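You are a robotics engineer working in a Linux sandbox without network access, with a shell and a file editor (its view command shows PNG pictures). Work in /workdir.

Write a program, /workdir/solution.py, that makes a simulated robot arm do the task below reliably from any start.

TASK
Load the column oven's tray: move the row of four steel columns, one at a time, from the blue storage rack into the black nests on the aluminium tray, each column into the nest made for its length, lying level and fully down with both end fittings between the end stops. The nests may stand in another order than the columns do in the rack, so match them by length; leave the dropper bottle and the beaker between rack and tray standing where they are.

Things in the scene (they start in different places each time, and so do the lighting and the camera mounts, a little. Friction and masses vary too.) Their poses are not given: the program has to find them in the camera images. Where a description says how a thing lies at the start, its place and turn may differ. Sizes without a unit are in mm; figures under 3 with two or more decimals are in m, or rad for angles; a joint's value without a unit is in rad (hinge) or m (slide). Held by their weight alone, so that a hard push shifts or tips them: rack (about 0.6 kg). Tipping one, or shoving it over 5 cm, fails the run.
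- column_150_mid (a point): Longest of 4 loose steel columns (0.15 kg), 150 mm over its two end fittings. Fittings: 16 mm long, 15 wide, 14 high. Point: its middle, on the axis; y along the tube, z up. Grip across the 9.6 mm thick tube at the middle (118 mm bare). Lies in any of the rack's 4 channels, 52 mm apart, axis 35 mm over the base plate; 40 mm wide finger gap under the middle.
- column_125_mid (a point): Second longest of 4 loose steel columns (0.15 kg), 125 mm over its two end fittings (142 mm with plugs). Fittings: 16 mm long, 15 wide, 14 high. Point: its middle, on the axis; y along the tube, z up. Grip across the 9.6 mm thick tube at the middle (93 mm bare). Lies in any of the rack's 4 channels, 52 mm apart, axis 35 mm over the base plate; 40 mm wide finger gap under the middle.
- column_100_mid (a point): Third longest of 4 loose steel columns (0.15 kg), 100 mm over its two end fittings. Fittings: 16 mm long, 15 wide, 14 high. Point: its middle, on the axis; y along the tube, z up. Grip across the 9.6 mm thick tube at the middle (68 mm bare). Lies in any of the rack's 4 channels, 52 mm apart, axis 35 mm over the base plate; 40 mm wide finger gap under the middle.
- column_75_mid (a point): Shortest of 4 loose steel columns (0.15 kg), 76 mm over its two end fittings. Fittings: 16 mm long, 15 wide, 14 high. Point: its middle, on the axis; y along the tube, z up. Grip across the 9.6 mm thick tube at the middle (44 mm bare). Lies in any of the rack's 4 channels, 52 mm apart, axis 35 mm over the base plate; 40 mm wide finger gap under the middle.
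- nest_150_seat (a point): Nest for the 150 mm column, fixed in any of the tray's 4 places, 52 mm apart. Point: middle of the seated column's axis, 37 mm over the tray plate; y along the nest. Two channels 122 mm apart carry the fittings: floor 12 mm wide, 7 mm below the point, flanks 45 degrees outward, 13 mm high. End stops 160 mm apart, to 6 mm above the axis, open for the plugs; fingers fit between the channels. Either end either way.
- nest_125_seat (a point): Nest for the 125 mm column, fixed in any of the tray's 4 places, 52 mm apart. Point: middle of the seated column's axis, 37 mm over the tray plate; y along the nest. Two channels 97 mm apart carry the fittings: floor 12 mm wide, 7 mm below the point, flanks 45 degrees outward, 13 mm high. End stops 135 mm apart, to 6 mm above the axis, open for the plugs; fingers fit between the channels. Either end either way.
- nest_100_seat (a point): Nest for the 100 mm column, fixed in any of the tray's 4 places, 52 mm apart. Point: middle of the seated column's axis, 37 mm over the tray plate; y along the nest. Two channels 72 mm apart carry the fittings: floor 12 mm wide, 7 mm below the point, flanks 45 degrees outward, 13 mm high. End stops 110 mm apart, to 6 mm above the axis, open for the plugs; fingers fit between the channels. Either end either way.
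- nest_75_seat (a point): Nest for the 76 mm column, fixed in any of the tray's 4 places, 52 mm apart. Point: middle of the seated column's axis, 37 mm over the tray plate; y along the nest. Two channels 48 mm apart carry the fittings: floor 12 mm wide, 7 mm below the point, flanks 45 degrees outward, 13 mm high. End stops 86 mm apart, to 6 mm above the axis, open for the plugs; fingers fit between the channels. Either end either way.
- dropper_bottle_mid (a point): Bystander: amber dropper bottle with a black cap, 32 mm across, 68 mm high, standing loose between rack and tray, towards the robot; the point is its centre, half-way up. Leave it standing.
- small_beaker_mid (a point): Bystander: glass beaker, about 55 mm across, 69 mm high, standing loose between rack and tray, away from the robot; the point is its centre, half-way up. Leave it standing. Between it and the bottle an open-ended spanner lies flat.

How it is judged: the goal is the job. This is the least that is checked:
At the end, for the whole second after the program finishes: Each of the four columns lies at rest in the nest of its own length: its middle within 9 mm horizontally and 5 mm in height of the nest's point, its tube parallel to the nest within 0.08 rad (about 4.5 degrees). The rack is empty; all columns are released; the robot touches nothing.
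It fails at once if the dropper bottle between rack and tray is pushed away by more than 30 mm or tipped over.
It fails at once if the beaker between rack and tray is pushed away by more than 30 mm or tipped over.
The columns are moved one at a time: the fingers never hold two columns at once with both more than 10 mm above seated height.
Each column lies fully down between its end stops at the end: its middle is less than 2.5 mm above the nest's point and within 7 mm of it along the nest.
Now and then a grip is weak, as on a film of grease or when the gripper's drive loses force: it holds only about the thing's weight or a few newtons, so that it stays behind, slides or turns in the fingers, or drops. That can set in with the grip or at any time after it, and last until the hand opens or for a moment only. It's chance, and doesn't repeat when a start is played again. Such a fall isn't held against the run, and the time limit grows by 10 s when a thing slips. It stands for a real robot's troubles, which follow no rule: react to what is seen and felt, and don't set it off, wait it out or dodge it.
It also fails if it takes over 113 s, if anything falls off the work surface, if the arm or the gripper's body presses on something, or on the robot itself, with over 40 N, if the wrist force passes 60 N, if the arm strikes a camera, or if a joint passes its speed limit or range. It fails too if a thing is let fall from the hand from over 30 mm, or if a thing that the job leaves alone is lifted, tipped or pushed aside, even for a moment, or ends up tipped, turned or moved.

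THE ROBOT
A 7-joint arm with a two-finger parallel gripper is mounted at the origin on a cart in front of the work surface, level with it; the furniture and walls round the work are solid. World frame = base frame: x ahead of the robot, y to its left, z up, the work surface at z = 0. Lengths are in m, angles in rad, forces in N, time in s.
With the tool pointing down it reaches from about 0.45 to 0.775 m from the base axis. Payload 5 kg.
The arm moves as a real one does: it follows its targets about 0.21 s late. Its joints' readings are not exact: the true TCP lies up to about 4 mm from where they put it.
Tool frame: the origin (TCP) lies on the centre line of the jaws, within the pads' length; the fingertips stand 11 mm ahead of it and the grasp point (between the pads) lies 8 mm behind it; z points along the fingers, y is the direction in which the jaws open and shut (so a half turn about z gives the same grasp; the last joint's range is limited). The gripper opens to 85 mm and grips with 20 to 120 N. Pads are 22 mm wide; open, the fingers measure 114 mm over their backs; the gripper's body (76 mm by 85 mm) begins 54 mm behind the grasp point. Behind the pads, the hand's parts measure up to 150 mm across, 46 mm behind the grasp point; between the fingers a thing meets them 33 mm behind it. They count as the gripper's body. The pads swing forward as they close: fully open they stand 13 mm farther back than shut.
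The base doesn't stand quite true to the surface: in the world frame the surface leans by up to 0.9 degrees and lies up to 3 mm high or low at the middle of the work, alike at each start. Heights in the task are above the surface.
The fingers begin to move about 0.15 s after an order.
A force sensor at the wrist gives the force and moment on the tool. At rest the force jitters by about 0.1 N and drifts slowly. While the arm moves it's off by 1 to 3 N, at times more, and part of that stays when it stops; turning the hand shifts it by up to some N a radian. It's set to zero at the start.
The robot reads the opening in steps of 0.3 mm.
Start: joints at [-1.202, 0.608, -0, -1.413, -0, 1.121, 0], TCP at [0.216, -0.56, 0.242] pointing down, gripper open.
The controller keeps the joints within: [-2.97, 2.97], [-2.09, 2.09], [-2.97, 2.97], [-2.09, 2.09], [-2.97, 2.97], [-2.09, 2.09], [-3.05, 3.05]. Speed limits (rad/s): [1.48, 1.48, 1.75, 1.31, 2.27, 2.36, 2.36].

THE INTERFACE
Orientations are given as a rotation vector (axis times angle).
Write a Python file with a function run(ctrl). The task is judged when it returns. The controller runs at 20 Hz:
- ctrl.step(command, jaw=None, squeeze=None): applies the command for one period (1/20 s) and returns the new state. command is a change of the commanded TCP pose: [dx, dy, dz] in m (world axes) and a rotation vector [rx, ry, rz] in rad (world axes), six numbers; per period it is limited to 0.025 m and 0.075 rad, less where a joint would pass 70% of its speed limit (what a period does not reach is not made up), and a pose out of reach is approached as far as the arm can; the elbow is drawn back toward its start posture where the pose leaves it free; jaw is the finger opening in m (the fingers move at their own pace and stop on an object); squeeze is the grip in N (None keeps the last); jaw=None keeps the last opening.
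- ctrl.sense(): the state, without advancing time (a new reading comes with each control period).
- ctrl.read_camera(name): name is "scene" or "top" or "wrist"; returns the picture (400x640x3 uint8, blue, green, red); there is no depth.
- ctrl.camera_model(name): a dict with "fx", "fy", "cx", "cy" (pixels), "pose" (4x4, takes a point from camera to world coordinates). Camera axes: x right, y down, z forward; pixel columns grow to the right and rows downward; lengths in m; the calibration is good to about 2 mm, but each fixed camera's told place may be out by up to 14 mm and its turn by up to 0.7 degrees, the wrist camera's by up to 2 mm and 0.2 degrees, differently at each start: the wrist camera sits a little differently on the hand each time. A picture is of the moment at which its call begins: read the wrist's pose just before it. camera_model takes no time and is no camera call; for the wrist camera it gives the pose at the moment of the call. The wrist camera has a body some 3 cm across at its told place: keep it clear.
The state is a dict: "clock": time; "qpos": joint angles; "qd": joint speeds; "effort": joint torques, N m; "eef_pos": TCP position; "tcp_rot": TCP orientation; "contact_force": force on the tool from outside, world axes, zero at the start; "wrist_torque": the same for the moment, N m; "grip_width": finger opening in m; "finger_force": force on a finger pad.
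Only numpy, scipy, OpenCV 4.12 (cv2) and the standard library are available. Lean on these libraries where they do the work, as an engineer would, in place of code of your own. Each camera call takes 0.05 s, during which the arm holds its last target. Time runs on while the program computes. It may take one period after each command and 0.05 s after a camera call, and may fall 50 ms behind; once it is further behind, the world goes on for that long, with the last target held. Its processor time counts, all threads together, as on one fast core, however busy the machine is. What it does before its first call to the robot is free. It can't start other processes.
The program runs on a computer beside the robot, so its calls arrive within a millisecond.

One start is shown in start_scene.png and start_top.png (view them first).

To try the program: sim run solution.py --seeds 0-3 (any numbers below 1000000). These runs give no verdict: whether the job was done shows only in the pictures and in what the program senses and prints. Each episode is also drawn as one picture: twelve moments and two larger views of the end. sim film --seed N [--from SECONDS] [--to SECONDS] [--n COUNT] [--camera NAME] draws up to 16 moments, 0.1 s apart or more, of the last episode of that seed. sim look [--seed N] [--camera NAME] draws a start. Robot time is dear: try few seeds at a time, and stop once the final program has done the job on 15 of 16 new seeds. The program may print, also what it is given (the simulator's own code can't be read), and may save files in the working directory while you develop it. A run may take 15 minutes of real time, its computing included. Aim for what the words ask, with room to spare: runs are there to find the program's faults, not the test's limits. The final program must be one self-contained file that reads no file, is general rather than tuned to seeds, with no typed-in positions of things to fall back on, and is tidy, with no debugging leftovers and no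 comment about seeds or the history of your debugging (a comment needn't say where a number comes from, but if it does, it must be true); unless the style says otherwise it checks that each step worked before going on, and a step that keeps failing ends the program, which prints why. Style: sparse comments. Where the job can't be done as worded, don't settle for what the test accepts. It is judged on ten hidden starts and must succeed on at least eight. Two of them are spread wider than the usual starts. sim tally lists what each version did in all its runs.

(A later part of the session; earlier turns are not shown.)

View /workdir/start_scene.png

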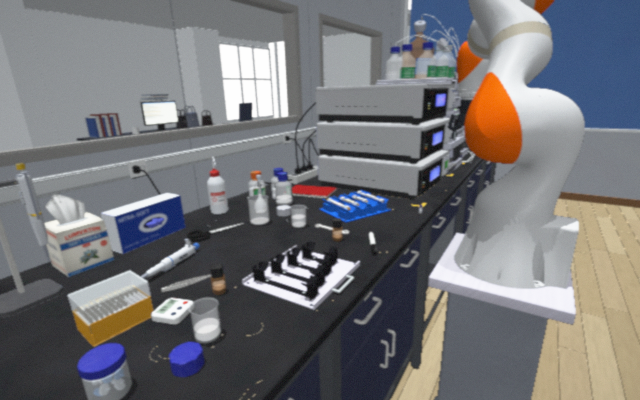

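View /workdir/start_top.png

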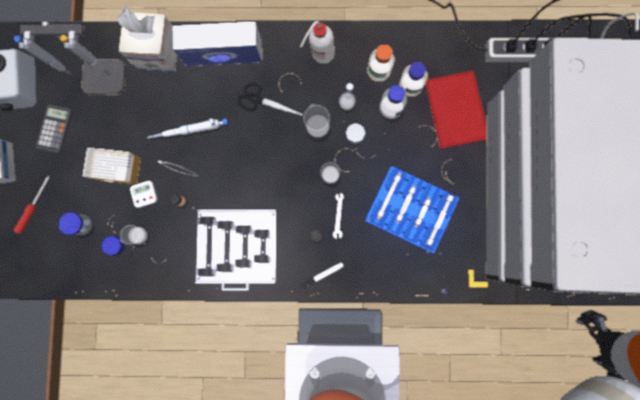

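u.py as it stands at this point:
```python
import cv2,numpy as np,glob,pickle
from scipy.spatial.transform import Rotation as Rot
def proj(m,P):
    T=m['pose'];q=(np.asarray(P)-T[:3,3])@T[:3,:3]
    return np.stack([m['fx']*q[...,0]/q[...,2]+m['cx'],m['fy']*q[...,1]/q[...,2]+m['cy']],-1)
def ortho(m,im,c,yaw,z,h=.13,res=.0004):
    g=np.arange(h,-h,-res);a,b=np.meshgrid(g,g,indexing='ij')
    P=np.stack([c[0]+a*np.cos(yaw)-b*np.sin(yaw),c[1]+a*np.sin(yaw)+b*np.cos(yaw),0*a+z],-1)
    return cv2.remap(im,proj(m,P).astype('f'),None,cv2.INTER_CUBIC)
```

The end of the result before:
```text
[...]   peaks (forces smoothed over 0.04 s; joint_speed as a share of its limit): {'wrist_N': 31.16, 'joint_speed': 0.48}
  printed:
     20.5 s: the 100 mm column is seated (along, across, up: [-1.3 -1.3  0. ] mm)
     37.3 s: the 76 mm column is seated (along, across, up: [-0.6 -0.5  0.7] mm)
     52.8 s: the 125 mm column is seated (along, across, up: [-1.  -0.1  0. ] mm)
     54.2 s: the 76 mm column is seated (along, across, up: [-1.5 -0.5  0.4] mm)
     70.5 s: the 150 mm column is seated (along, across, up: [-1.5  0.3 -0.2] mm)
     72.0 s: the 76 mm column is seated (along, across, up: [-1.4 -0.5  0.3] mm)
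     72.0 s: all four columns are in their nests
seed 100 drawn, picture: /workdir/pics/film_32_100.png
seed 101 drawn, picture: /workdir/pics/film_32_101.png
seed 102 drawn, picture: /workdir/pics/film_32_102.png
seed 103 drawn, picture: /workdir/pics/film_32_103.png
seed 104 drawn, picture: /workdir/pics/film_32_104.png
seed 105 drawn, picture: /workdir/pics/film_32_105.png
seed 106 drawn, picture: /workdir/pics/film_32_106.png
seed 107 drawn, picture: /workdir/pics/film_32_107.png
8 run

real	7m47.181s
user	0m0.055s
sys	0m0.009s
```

```bash
cd /workdir; cat solution.py wrap.txt > dev.py; sim run dev.py --seeds 107 | tee o.txt; python3 - <<'E'
from u import *
import re,solution as S
np.set_printoptions(precision=2,suppress=True,linewidth=170)
L,V=pickle.load(open(re.search(r'd/r_\d+.pkl',open('o.txt').read())[0],'rb'))
for s,c,k in L:
    if np.linalg.norm(s['contact_force'])>7:print(round(s['clock'],2),s['eef_pos']*1000,s['contact_force'],c[2]*20000)
W=[S.View(*v[1:3]) for v in V];N=S.find_nests(W[1:3],S.find_rack_and_tray(W[0])[1].axis);print([n.mid*1000 for n in N.values()])
print([c.mid*1000 for c in S.find_columns(W[3:5]).values()])
for P in (W[-4:-2],W[-2:]):
    for n,c in S.find_columns(P).items():print(n,N[n].local(c.mid)*1000,N[n].local(N[n].mid+c.axis)*100,S.rests_in(c,N[n],.0065))
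cv2.imwrite('d/m.png',cv2.resize(np.hstack([w.image[:260,130:510] for w in W[-4:-2]]),None,fx=2.2,fy=2.2))
E
```

View /workdir/d/m.png

```text
seed 107: ran (68.28 s, 0.23 s of it while the program computed)
  peaks (forces smoothed over 0.04 s; joint_speed as a share of its limit): {'wrist_N': 18.85, 'joint_speed': 0.48}
  printed:
     20.4 s: the 100 mm column is seated (along, across, up: [-1.4 -1.3  0.1] mm)
     36.0 s: the 76 mm column is seated (along, across, up: [-0.7 -0.5 -1.9] mm)
     51.0 s: the 125 mm column is seated (along, across, up: [-1.  -0.1 -0. ] mm)
     66.8 s: the 150 mm column is seated (along, across, up: [-1.4  0.4 -0.3] mm)
     66.8 s: all four columns are in their nests
    d/r_596829.pkl
seed 107 drawn, picture: /workdir/pics/film_33_107.png
1 run
17.6 [ 454.31 -228.29   29.36] [-1.76  1.62 10.84] -3.99999800000099
17.65 [ 454.33 -228.31   29.28] [-3.16  2.36 17.29] 56.98330855718039
33.25 [ 441.31 -177.93   32.27] [-1.12  0.96  8.22] -6.999998675675939
33.3 [ 441.34 -177.96   32.09] [-4.47  2.   23.31] 67.44498849619127
33.35 [ 441.32 -177.95   32.19] [-3.04  1.63 10.84] -30.00000000000003
48.4 [ 426.84 -127.99   29.99] [-0.63  0.8   6.99] -3.99999800000099
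48.45 [ 426.85 -128.     29.86] [-1.66  1.06 12.11] 56.16364322975041
64.16 [413.12 -77.84  30.35] [-1.49  0.98 12.01] -3.99999800000099
64.21 [413.13 -77.85  30.25] [-3.36  1.25 20.58] 56.66934896566014
64.26 [413.1  -77.85  30.36] [-1.36  0.83  7.1 ] -30.00000000000003
[array([ 454.31, -228.32,   36.91]), array([ 440.59, -178.16,   37.44]), array([ 426.86, -128.  ,   37.98]), array([413.13, -77.85,  38.52])]
[array([579.1 , 187.02,  41.95]), array([574.49, 135.39,  40.39]), array([583.63, 238.2 ,  41.87]), array([569.88,  83.47,  39.68])]
0.125 [-0.94 -0.18 -0.13] [99.87 -0.77  4.96] True
0.1 [-1.42 -1.12 -0.13] [99.91  1.34  3.99] True
0.076 [-0.7  -0.51  0.4 ] [99.75  1.3   6.97] True
0.15 [-1.38  0.36 -0.27] [99.99 -0.74  1.37] True
```

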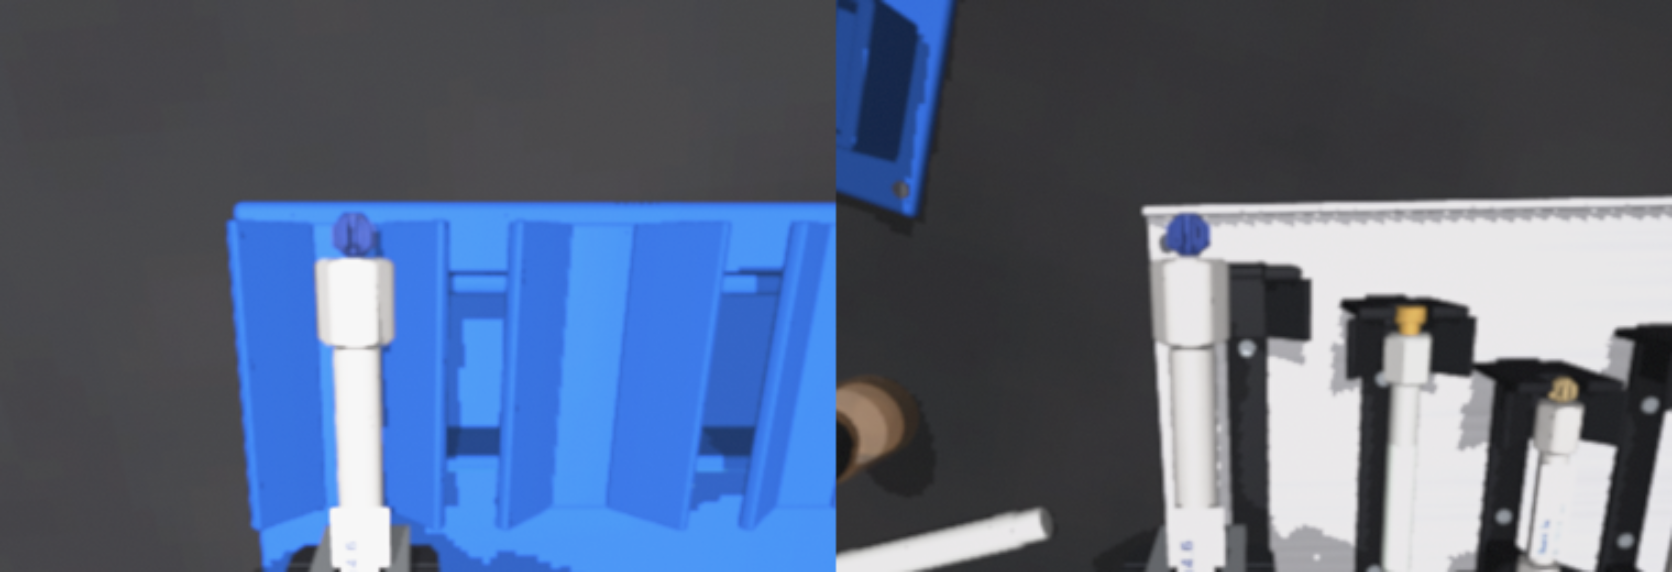

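```bash
cd /workdir; sim run solution.py --seeds 108-115; sim tally | tail -30; python3 - <<'E'
import cv2,glob,numpy as np
F=[sorted(glob.glob('pics/film_*_%d.png'%s))[0] for s in range(100,116)]
I=[cv2.imread(f)[675:] for f in F]
cv2.imwrite('d/m.png',np.vstack([np.hstack([i[:320,70:530] for i in I[k:k+4]]) for k in range(0,16,4)]))
cv2.imwrite('d/w.png',np.vstack([np.hstack([i[80:380,660:1120] for i in I[k:k+4]]) for k in range(0,16,4)]))
E
```

View /workdir/d/m.png

View /workdir/d/w.png

```text
seed 108: ran (76.58 s, 0.23 s of it while the program computed)
  peaks (forces smoothed over 0.04 s; joint_speed as a share of its limit): {'wrist_N': 24.07, 'joint_speed': 0.53}
  printed:
     23.2 s: the 150 mm column is seated (along, across, up: [-2.4 -0.9 -2.9] mm)
     39.3 s: the 125 mm column is seated (along, across, up: [-0.   0.7  0.3] mm)
     57.0 s: the 100 mm column is seated (along, across, up: [ 0.  -0.1 -0.7] mm)
     75.2 s: the 76 mm column is seated (along, across, up: [-1.3 -0.3 -0.2] mm)
     75.2 s: all four columns are in their nests
seed 109: ran (67.57 s, 0.17 s of it while the program computed)
  peaks (forces smoothed over 0.04 s; joint_speed as a share of its limit): {'wrist_N': 8.68, 'joint_speed': 0.41}
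  printed:
     21.1 s: the 76 mm column is seated (along, across, up: [ 0.2 -0.4  0.5] mm)
     36.6 s: the 150 mm column is seated (along, across, up: [ 0.2 -1.  -0.4] mm)
     51.4 s: the 125 mm column is seated (along, across, up: [0.8 2.1 1.9] mm)
     66.1 s: the 100 mm column is seated (along, across, up: [-0.8 -0.1  0.1] mm)
     66.1 s: all four columns are in their nests
seed 110: ran (72.18 s, 0.28 s of it while the program computed)
  peaks (forces smoothed over 0.04 s; joint_speed as a share of its limit): {'wrist_N': 18.04, 'joint_speed': 0.42}
  printed:
     22.2 s: the 100 mm column is seated (along, across, up: [-0.4 -0.9 -0.9] mm)
     37.3 s: the 125 mm column is seated (along, across, up: [-0.3 -1.1  0.1] mm)
     53.3 s: the 150 mm column is seated (along, across, up: [-0.  -1.7 -0.8] mm)
     59.6 s: the grip gave way
     70.8 s: the 76 mm column is seated (along, across, up: [ 0.9 -0.7  0. ] mm)
     70.8 s: all four columns are in their nests
seed 111: ran (70.4 s, 0.25 s of it while the program computed)
  peaks (forces smoothed over 0.04 s; joint_speed as a share of its limit): {'wrist_N': 10.1, 'joint_speed': 0.42}
  printed:
     21.8 s: the 100 mm column is seated (along, across, up: [-1.1 -1.4 -0.4] mm)
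     37.4 s: the 125 mm column is seated (along, across, up: [-1.1 -0.9  0.7] mm)
     53.0 s: the 76 mm column is seated (along, across, up: [-0.9 -0.9 -0.4] mm)
     69.0 s: the 150 mm column is seated (along, across, up: [-1.2 -0.3 -0.6] mm)
     69.0 s: all four columns are in their nests
seed 112: ran (73.18 s, 0.23 s of it while the program computed)
  peaks (forces smoothed over 0.04 s; joint_speed as a share of its limit): {'wrist_N': 12.03, 'joint_speed': 0.44}
  printed:
     22.1 s: the 100 mm column is seated (along, across, up: [-2.3 -2.2 -0.3] mm)
     38.6 s: the 76 mm column is seated (along, across, up: [-0.9 -2.1 -0.1] mm)
     55.4 s: the 150 mm column is seated (along, across, up: [-1.9 -1.8 -1.5] mm)
     71.7 s: the 125 mm column is seated (along, across, up: [-0.7 -1.   0.2] mm)
     71.7 s: all four columns are in their nests
seed 113: ran (73.38 s, 0.38 s of it while the program computed)
  peaks (forces smoothed over 0.04 s; joint_speed as a share of its limit): {'wrist_N': 12.23, 'joint_speed': 0.42}
  printed:
     21.2 s: the 76 mm column is seated (along, across, up: [ 0.1 -1.4 -0.3] mm)
     37.1 s: the 150 mm column is seated (along, across, up: [-0.6 -0.5 -1.3] mm)
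     43.6 s: the grip gave way
     55.8 s: the 125 mm column is seated (along, across, up: [-1.1 -1.4  0.4] mm)
     72.0 s: the 100 mm column is seated (along, across, up: [-0.1 -1.6 -0.4] mm)
     72.0 s: all four columns are in their nests
seed 114: ran (69.13 s, 0.33 s of it while the program computed)
  peaks (forces smoothed over 0.04 s; joint_speed as a share of its limit): {'wrist_N': 10.96, 'joint_speed': 0.42}
  printed:
     20.7 s: the 76 mm column is seated (along, across, up: [-0.1 -1.1  0.1] mm)
     26.6 s: the grip gave way
     37.1 s: the 125 mm column is seated (along, across, up: [-0.2 -1.4  0.8] mm)
     52.9 s: the 150 mm column is seated (along, across, up: [-0.1 -0.3 -0. ] mm)
     67.8 s: the 100 mm column is seated (along, across, up: [ 0.2 -1.7  0.1] mm)
     67.8 s: all four columns are in their nests
seed 115: ran (69.18 s, 0.23 s of it while the program computed)
  peaks (forces smoothed over 0.04 s; joint_speed as a share of its limit): {'wrist_N': 7.88, 'joint_speed': 0.45}
  printed:
     21.8 s: the 150 mm column is seated (along, across, up: [-0.1 -1.1 -1.1] mm)
     37.2 s: the 100 mm column is seated (along, across, up: [ 0.5 -0.4 -0.4] mm)
     52.6 s: the 125 mm column is seated (along, across, up: [ 0.9 -1.3  0.6] mm)
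     67.8 s: the 76 mm column is seated (along, across, up: [-0.2 -1.5  0.2] mm)
     67.8 s: all four columns are in their nests
seed 108 drawn, picture: /workdir/pics/film_41_108.png
seed 109 drawn, picture: /workdir/pics/film_41_109.png
seed 110 drawn, picture: /workdir/pics/film_41_110.png
seed 111 drawn, picture: /workdir/pics/film_41_111.png
seed 112 drawn, picture: /workdir/pics/film_41_112.png
seed 113 drawn, picture: /workdir/pics/film_41_113.png
seed 114 drawn, picture: /workdir/pics/film_41_114.png
seed 115 drawn, picture: /workdir/pics/film_41_115.png
8 run
version 1, p0.py: 1 runs, on seeds 0; peak wrist force 0 N, highest fall 0 mm, largest shift of a thing to be left alone 0 mm
version 2, p1.py: 1 runs, on seeds 0; peak wrist force 2 N, highest fall 0 mm, largest shift of a thing to be left alone 0 mm
version 3, p2.py: 4 runs, on seeds 13,20,23,29; peak wrist force 2 N, highest fall 0 mm, largest shift of a thing to be left alone 0 mm
version 4, dev.py: 1 runs, on seeds 23; peak wrist force 35 N, highest fall 0 mm, largest shift of a thing to be left alone 0 mm
version 5, dev.py: 2 runs, on seeds 3,23; peak wrist force 15 N, highest fall 0 mm, largest shift of a thing to be left alone 2 mm
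version 6, dev.py: 4 runs, on seeds 4,24-25,29; peak wrist force 20 N, highest fall 0 mm, largest shift of a thing to be left alone 0 mm
version 7, stage.py: 4 runs, on seeds 7-10; peak wrist force 61 N, highest fall 28 mm, largest shift of a thing to be left alone 2 mm
version 8, stage.py: 3 runs, on seeds 7,9-10; peak wrist force 56 N, highest fall 38 mm, largest shift of a thing to be left alone 2 mm
version 9, stage.py: 3 runs, on seeds 8-9,11; peak wrist force 18 N, highest fall 38 mm, largest shift of a thing to be left alone 12 mm
version 10, stage.py: 1 runs, on seeds 12; peak wrist force 28 N, highest fall 2 mm, largest shift of a thing to be left alone 0 mm
version 11, solution.py as it stands: 16 runs, on seeds 100-115; peak wrist force 31 N, highest fall 0 mm, largest shift of a thing to be left alone 1 mm
version 12, dev.py: 1 runs, on seeds 107; peak wrist force 19 N, highest fall 0 mm, largest shift of a thing to be left alone 0 mm
```

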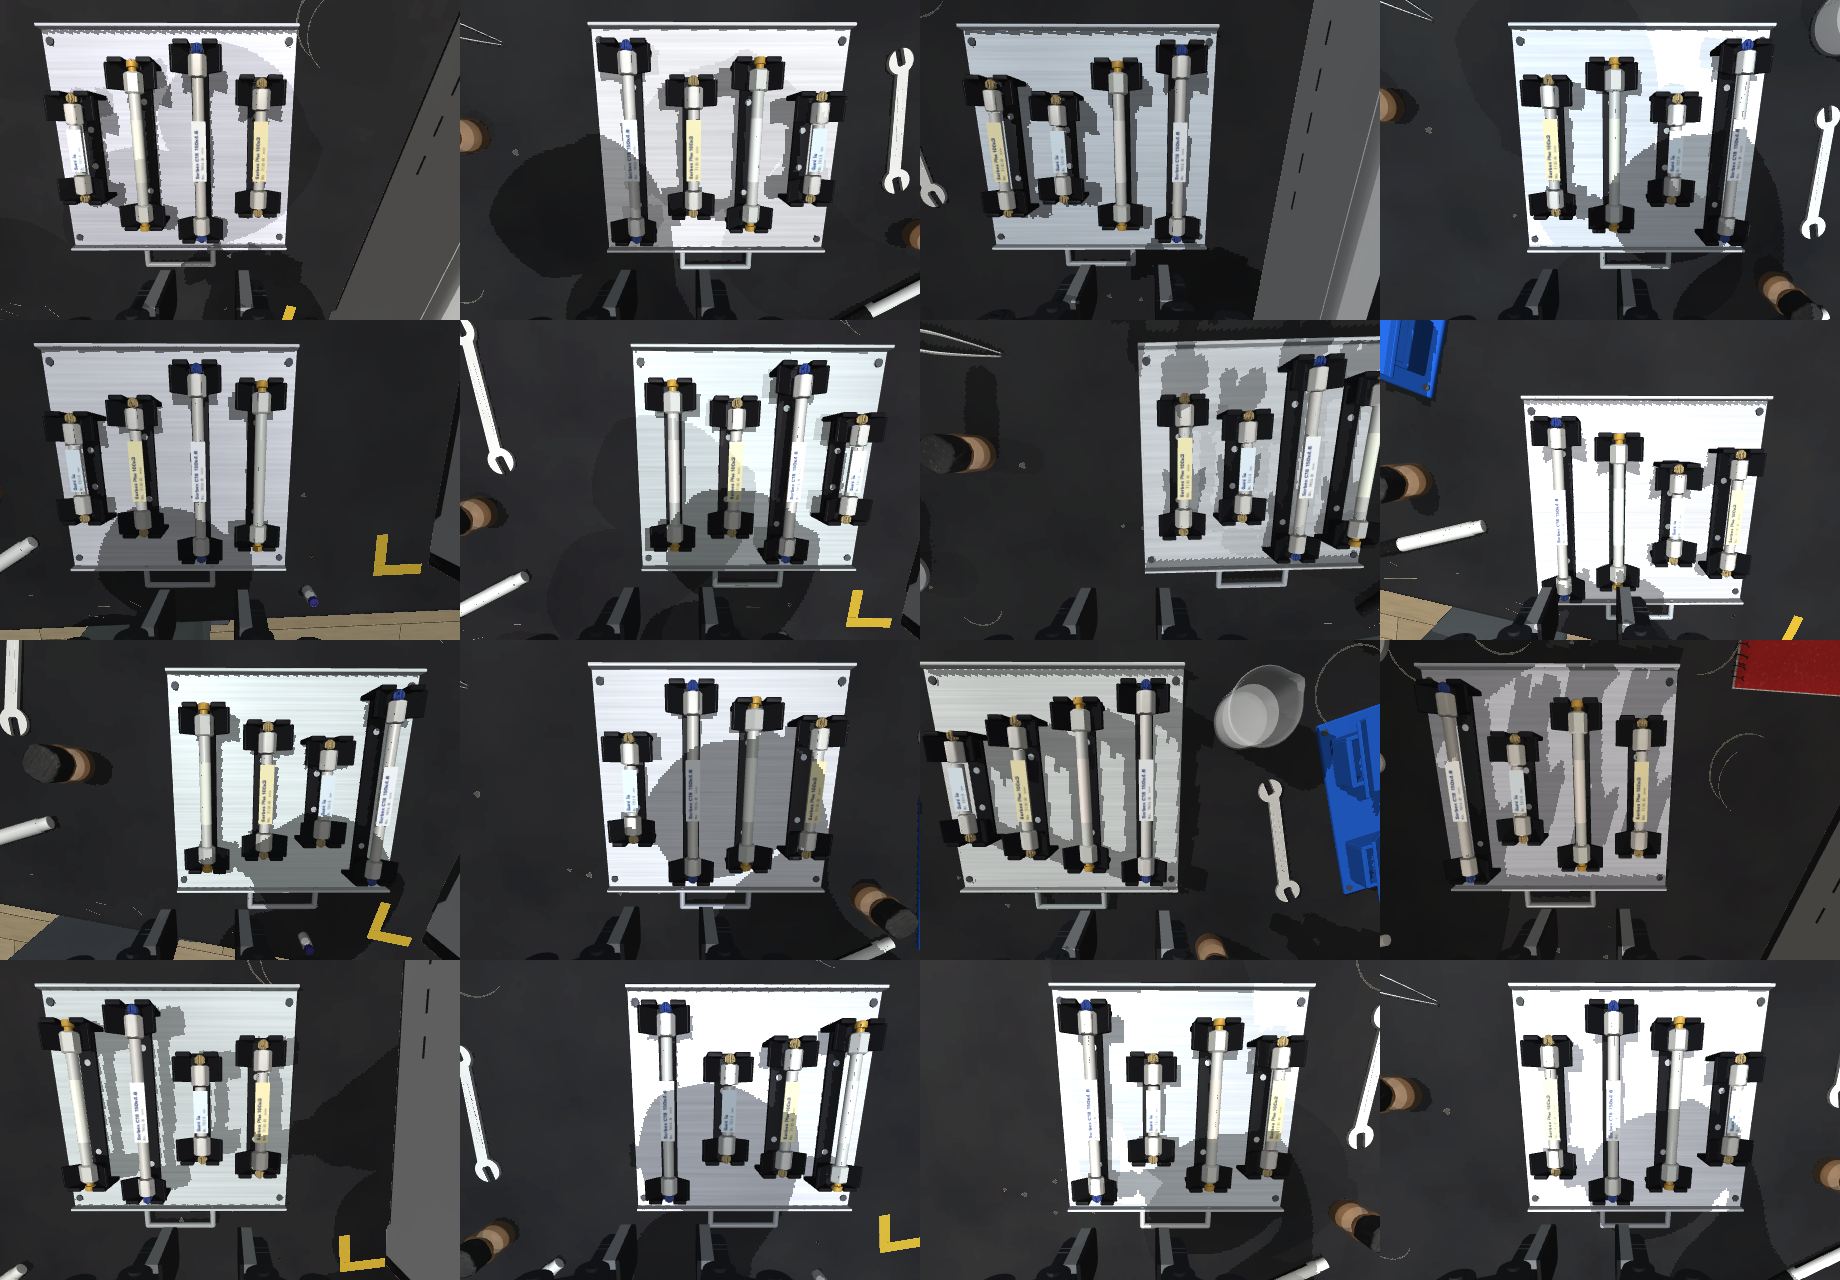

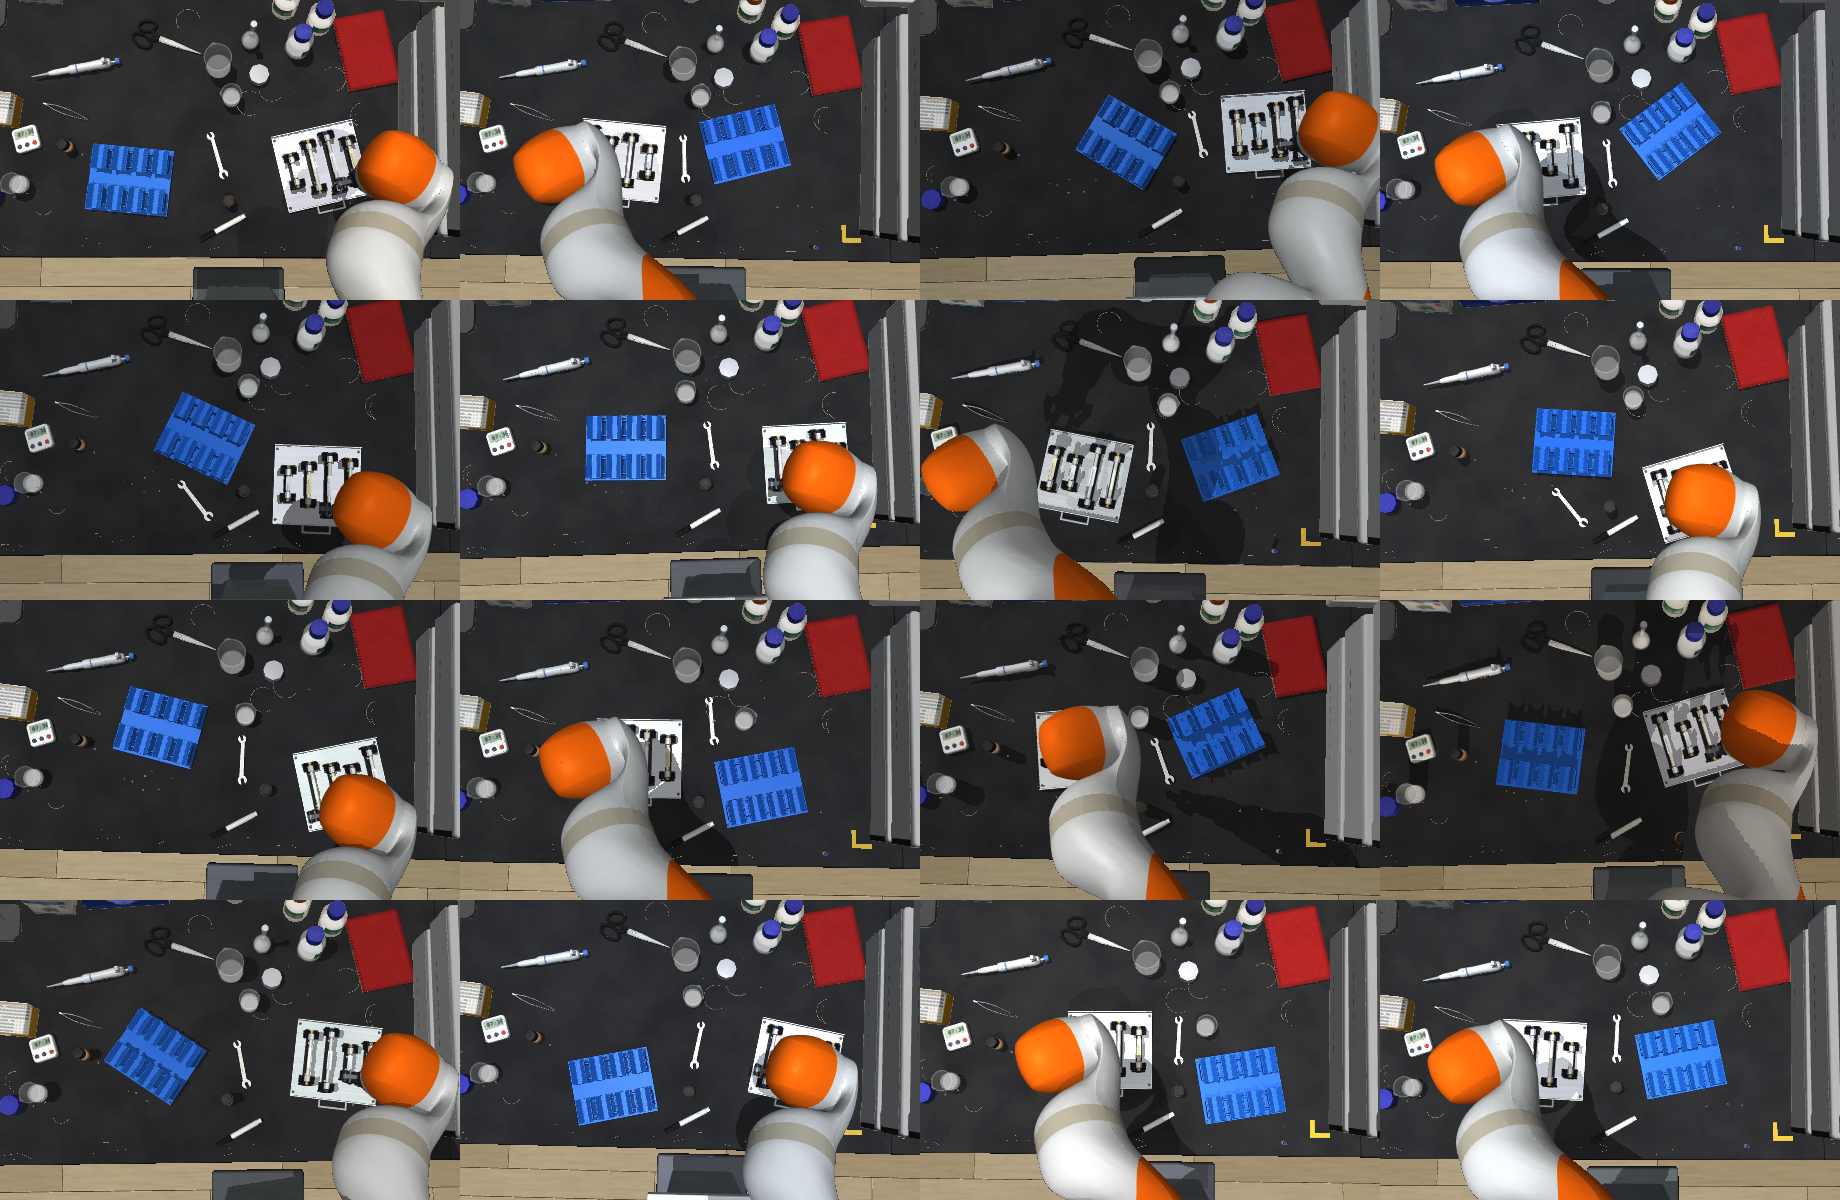

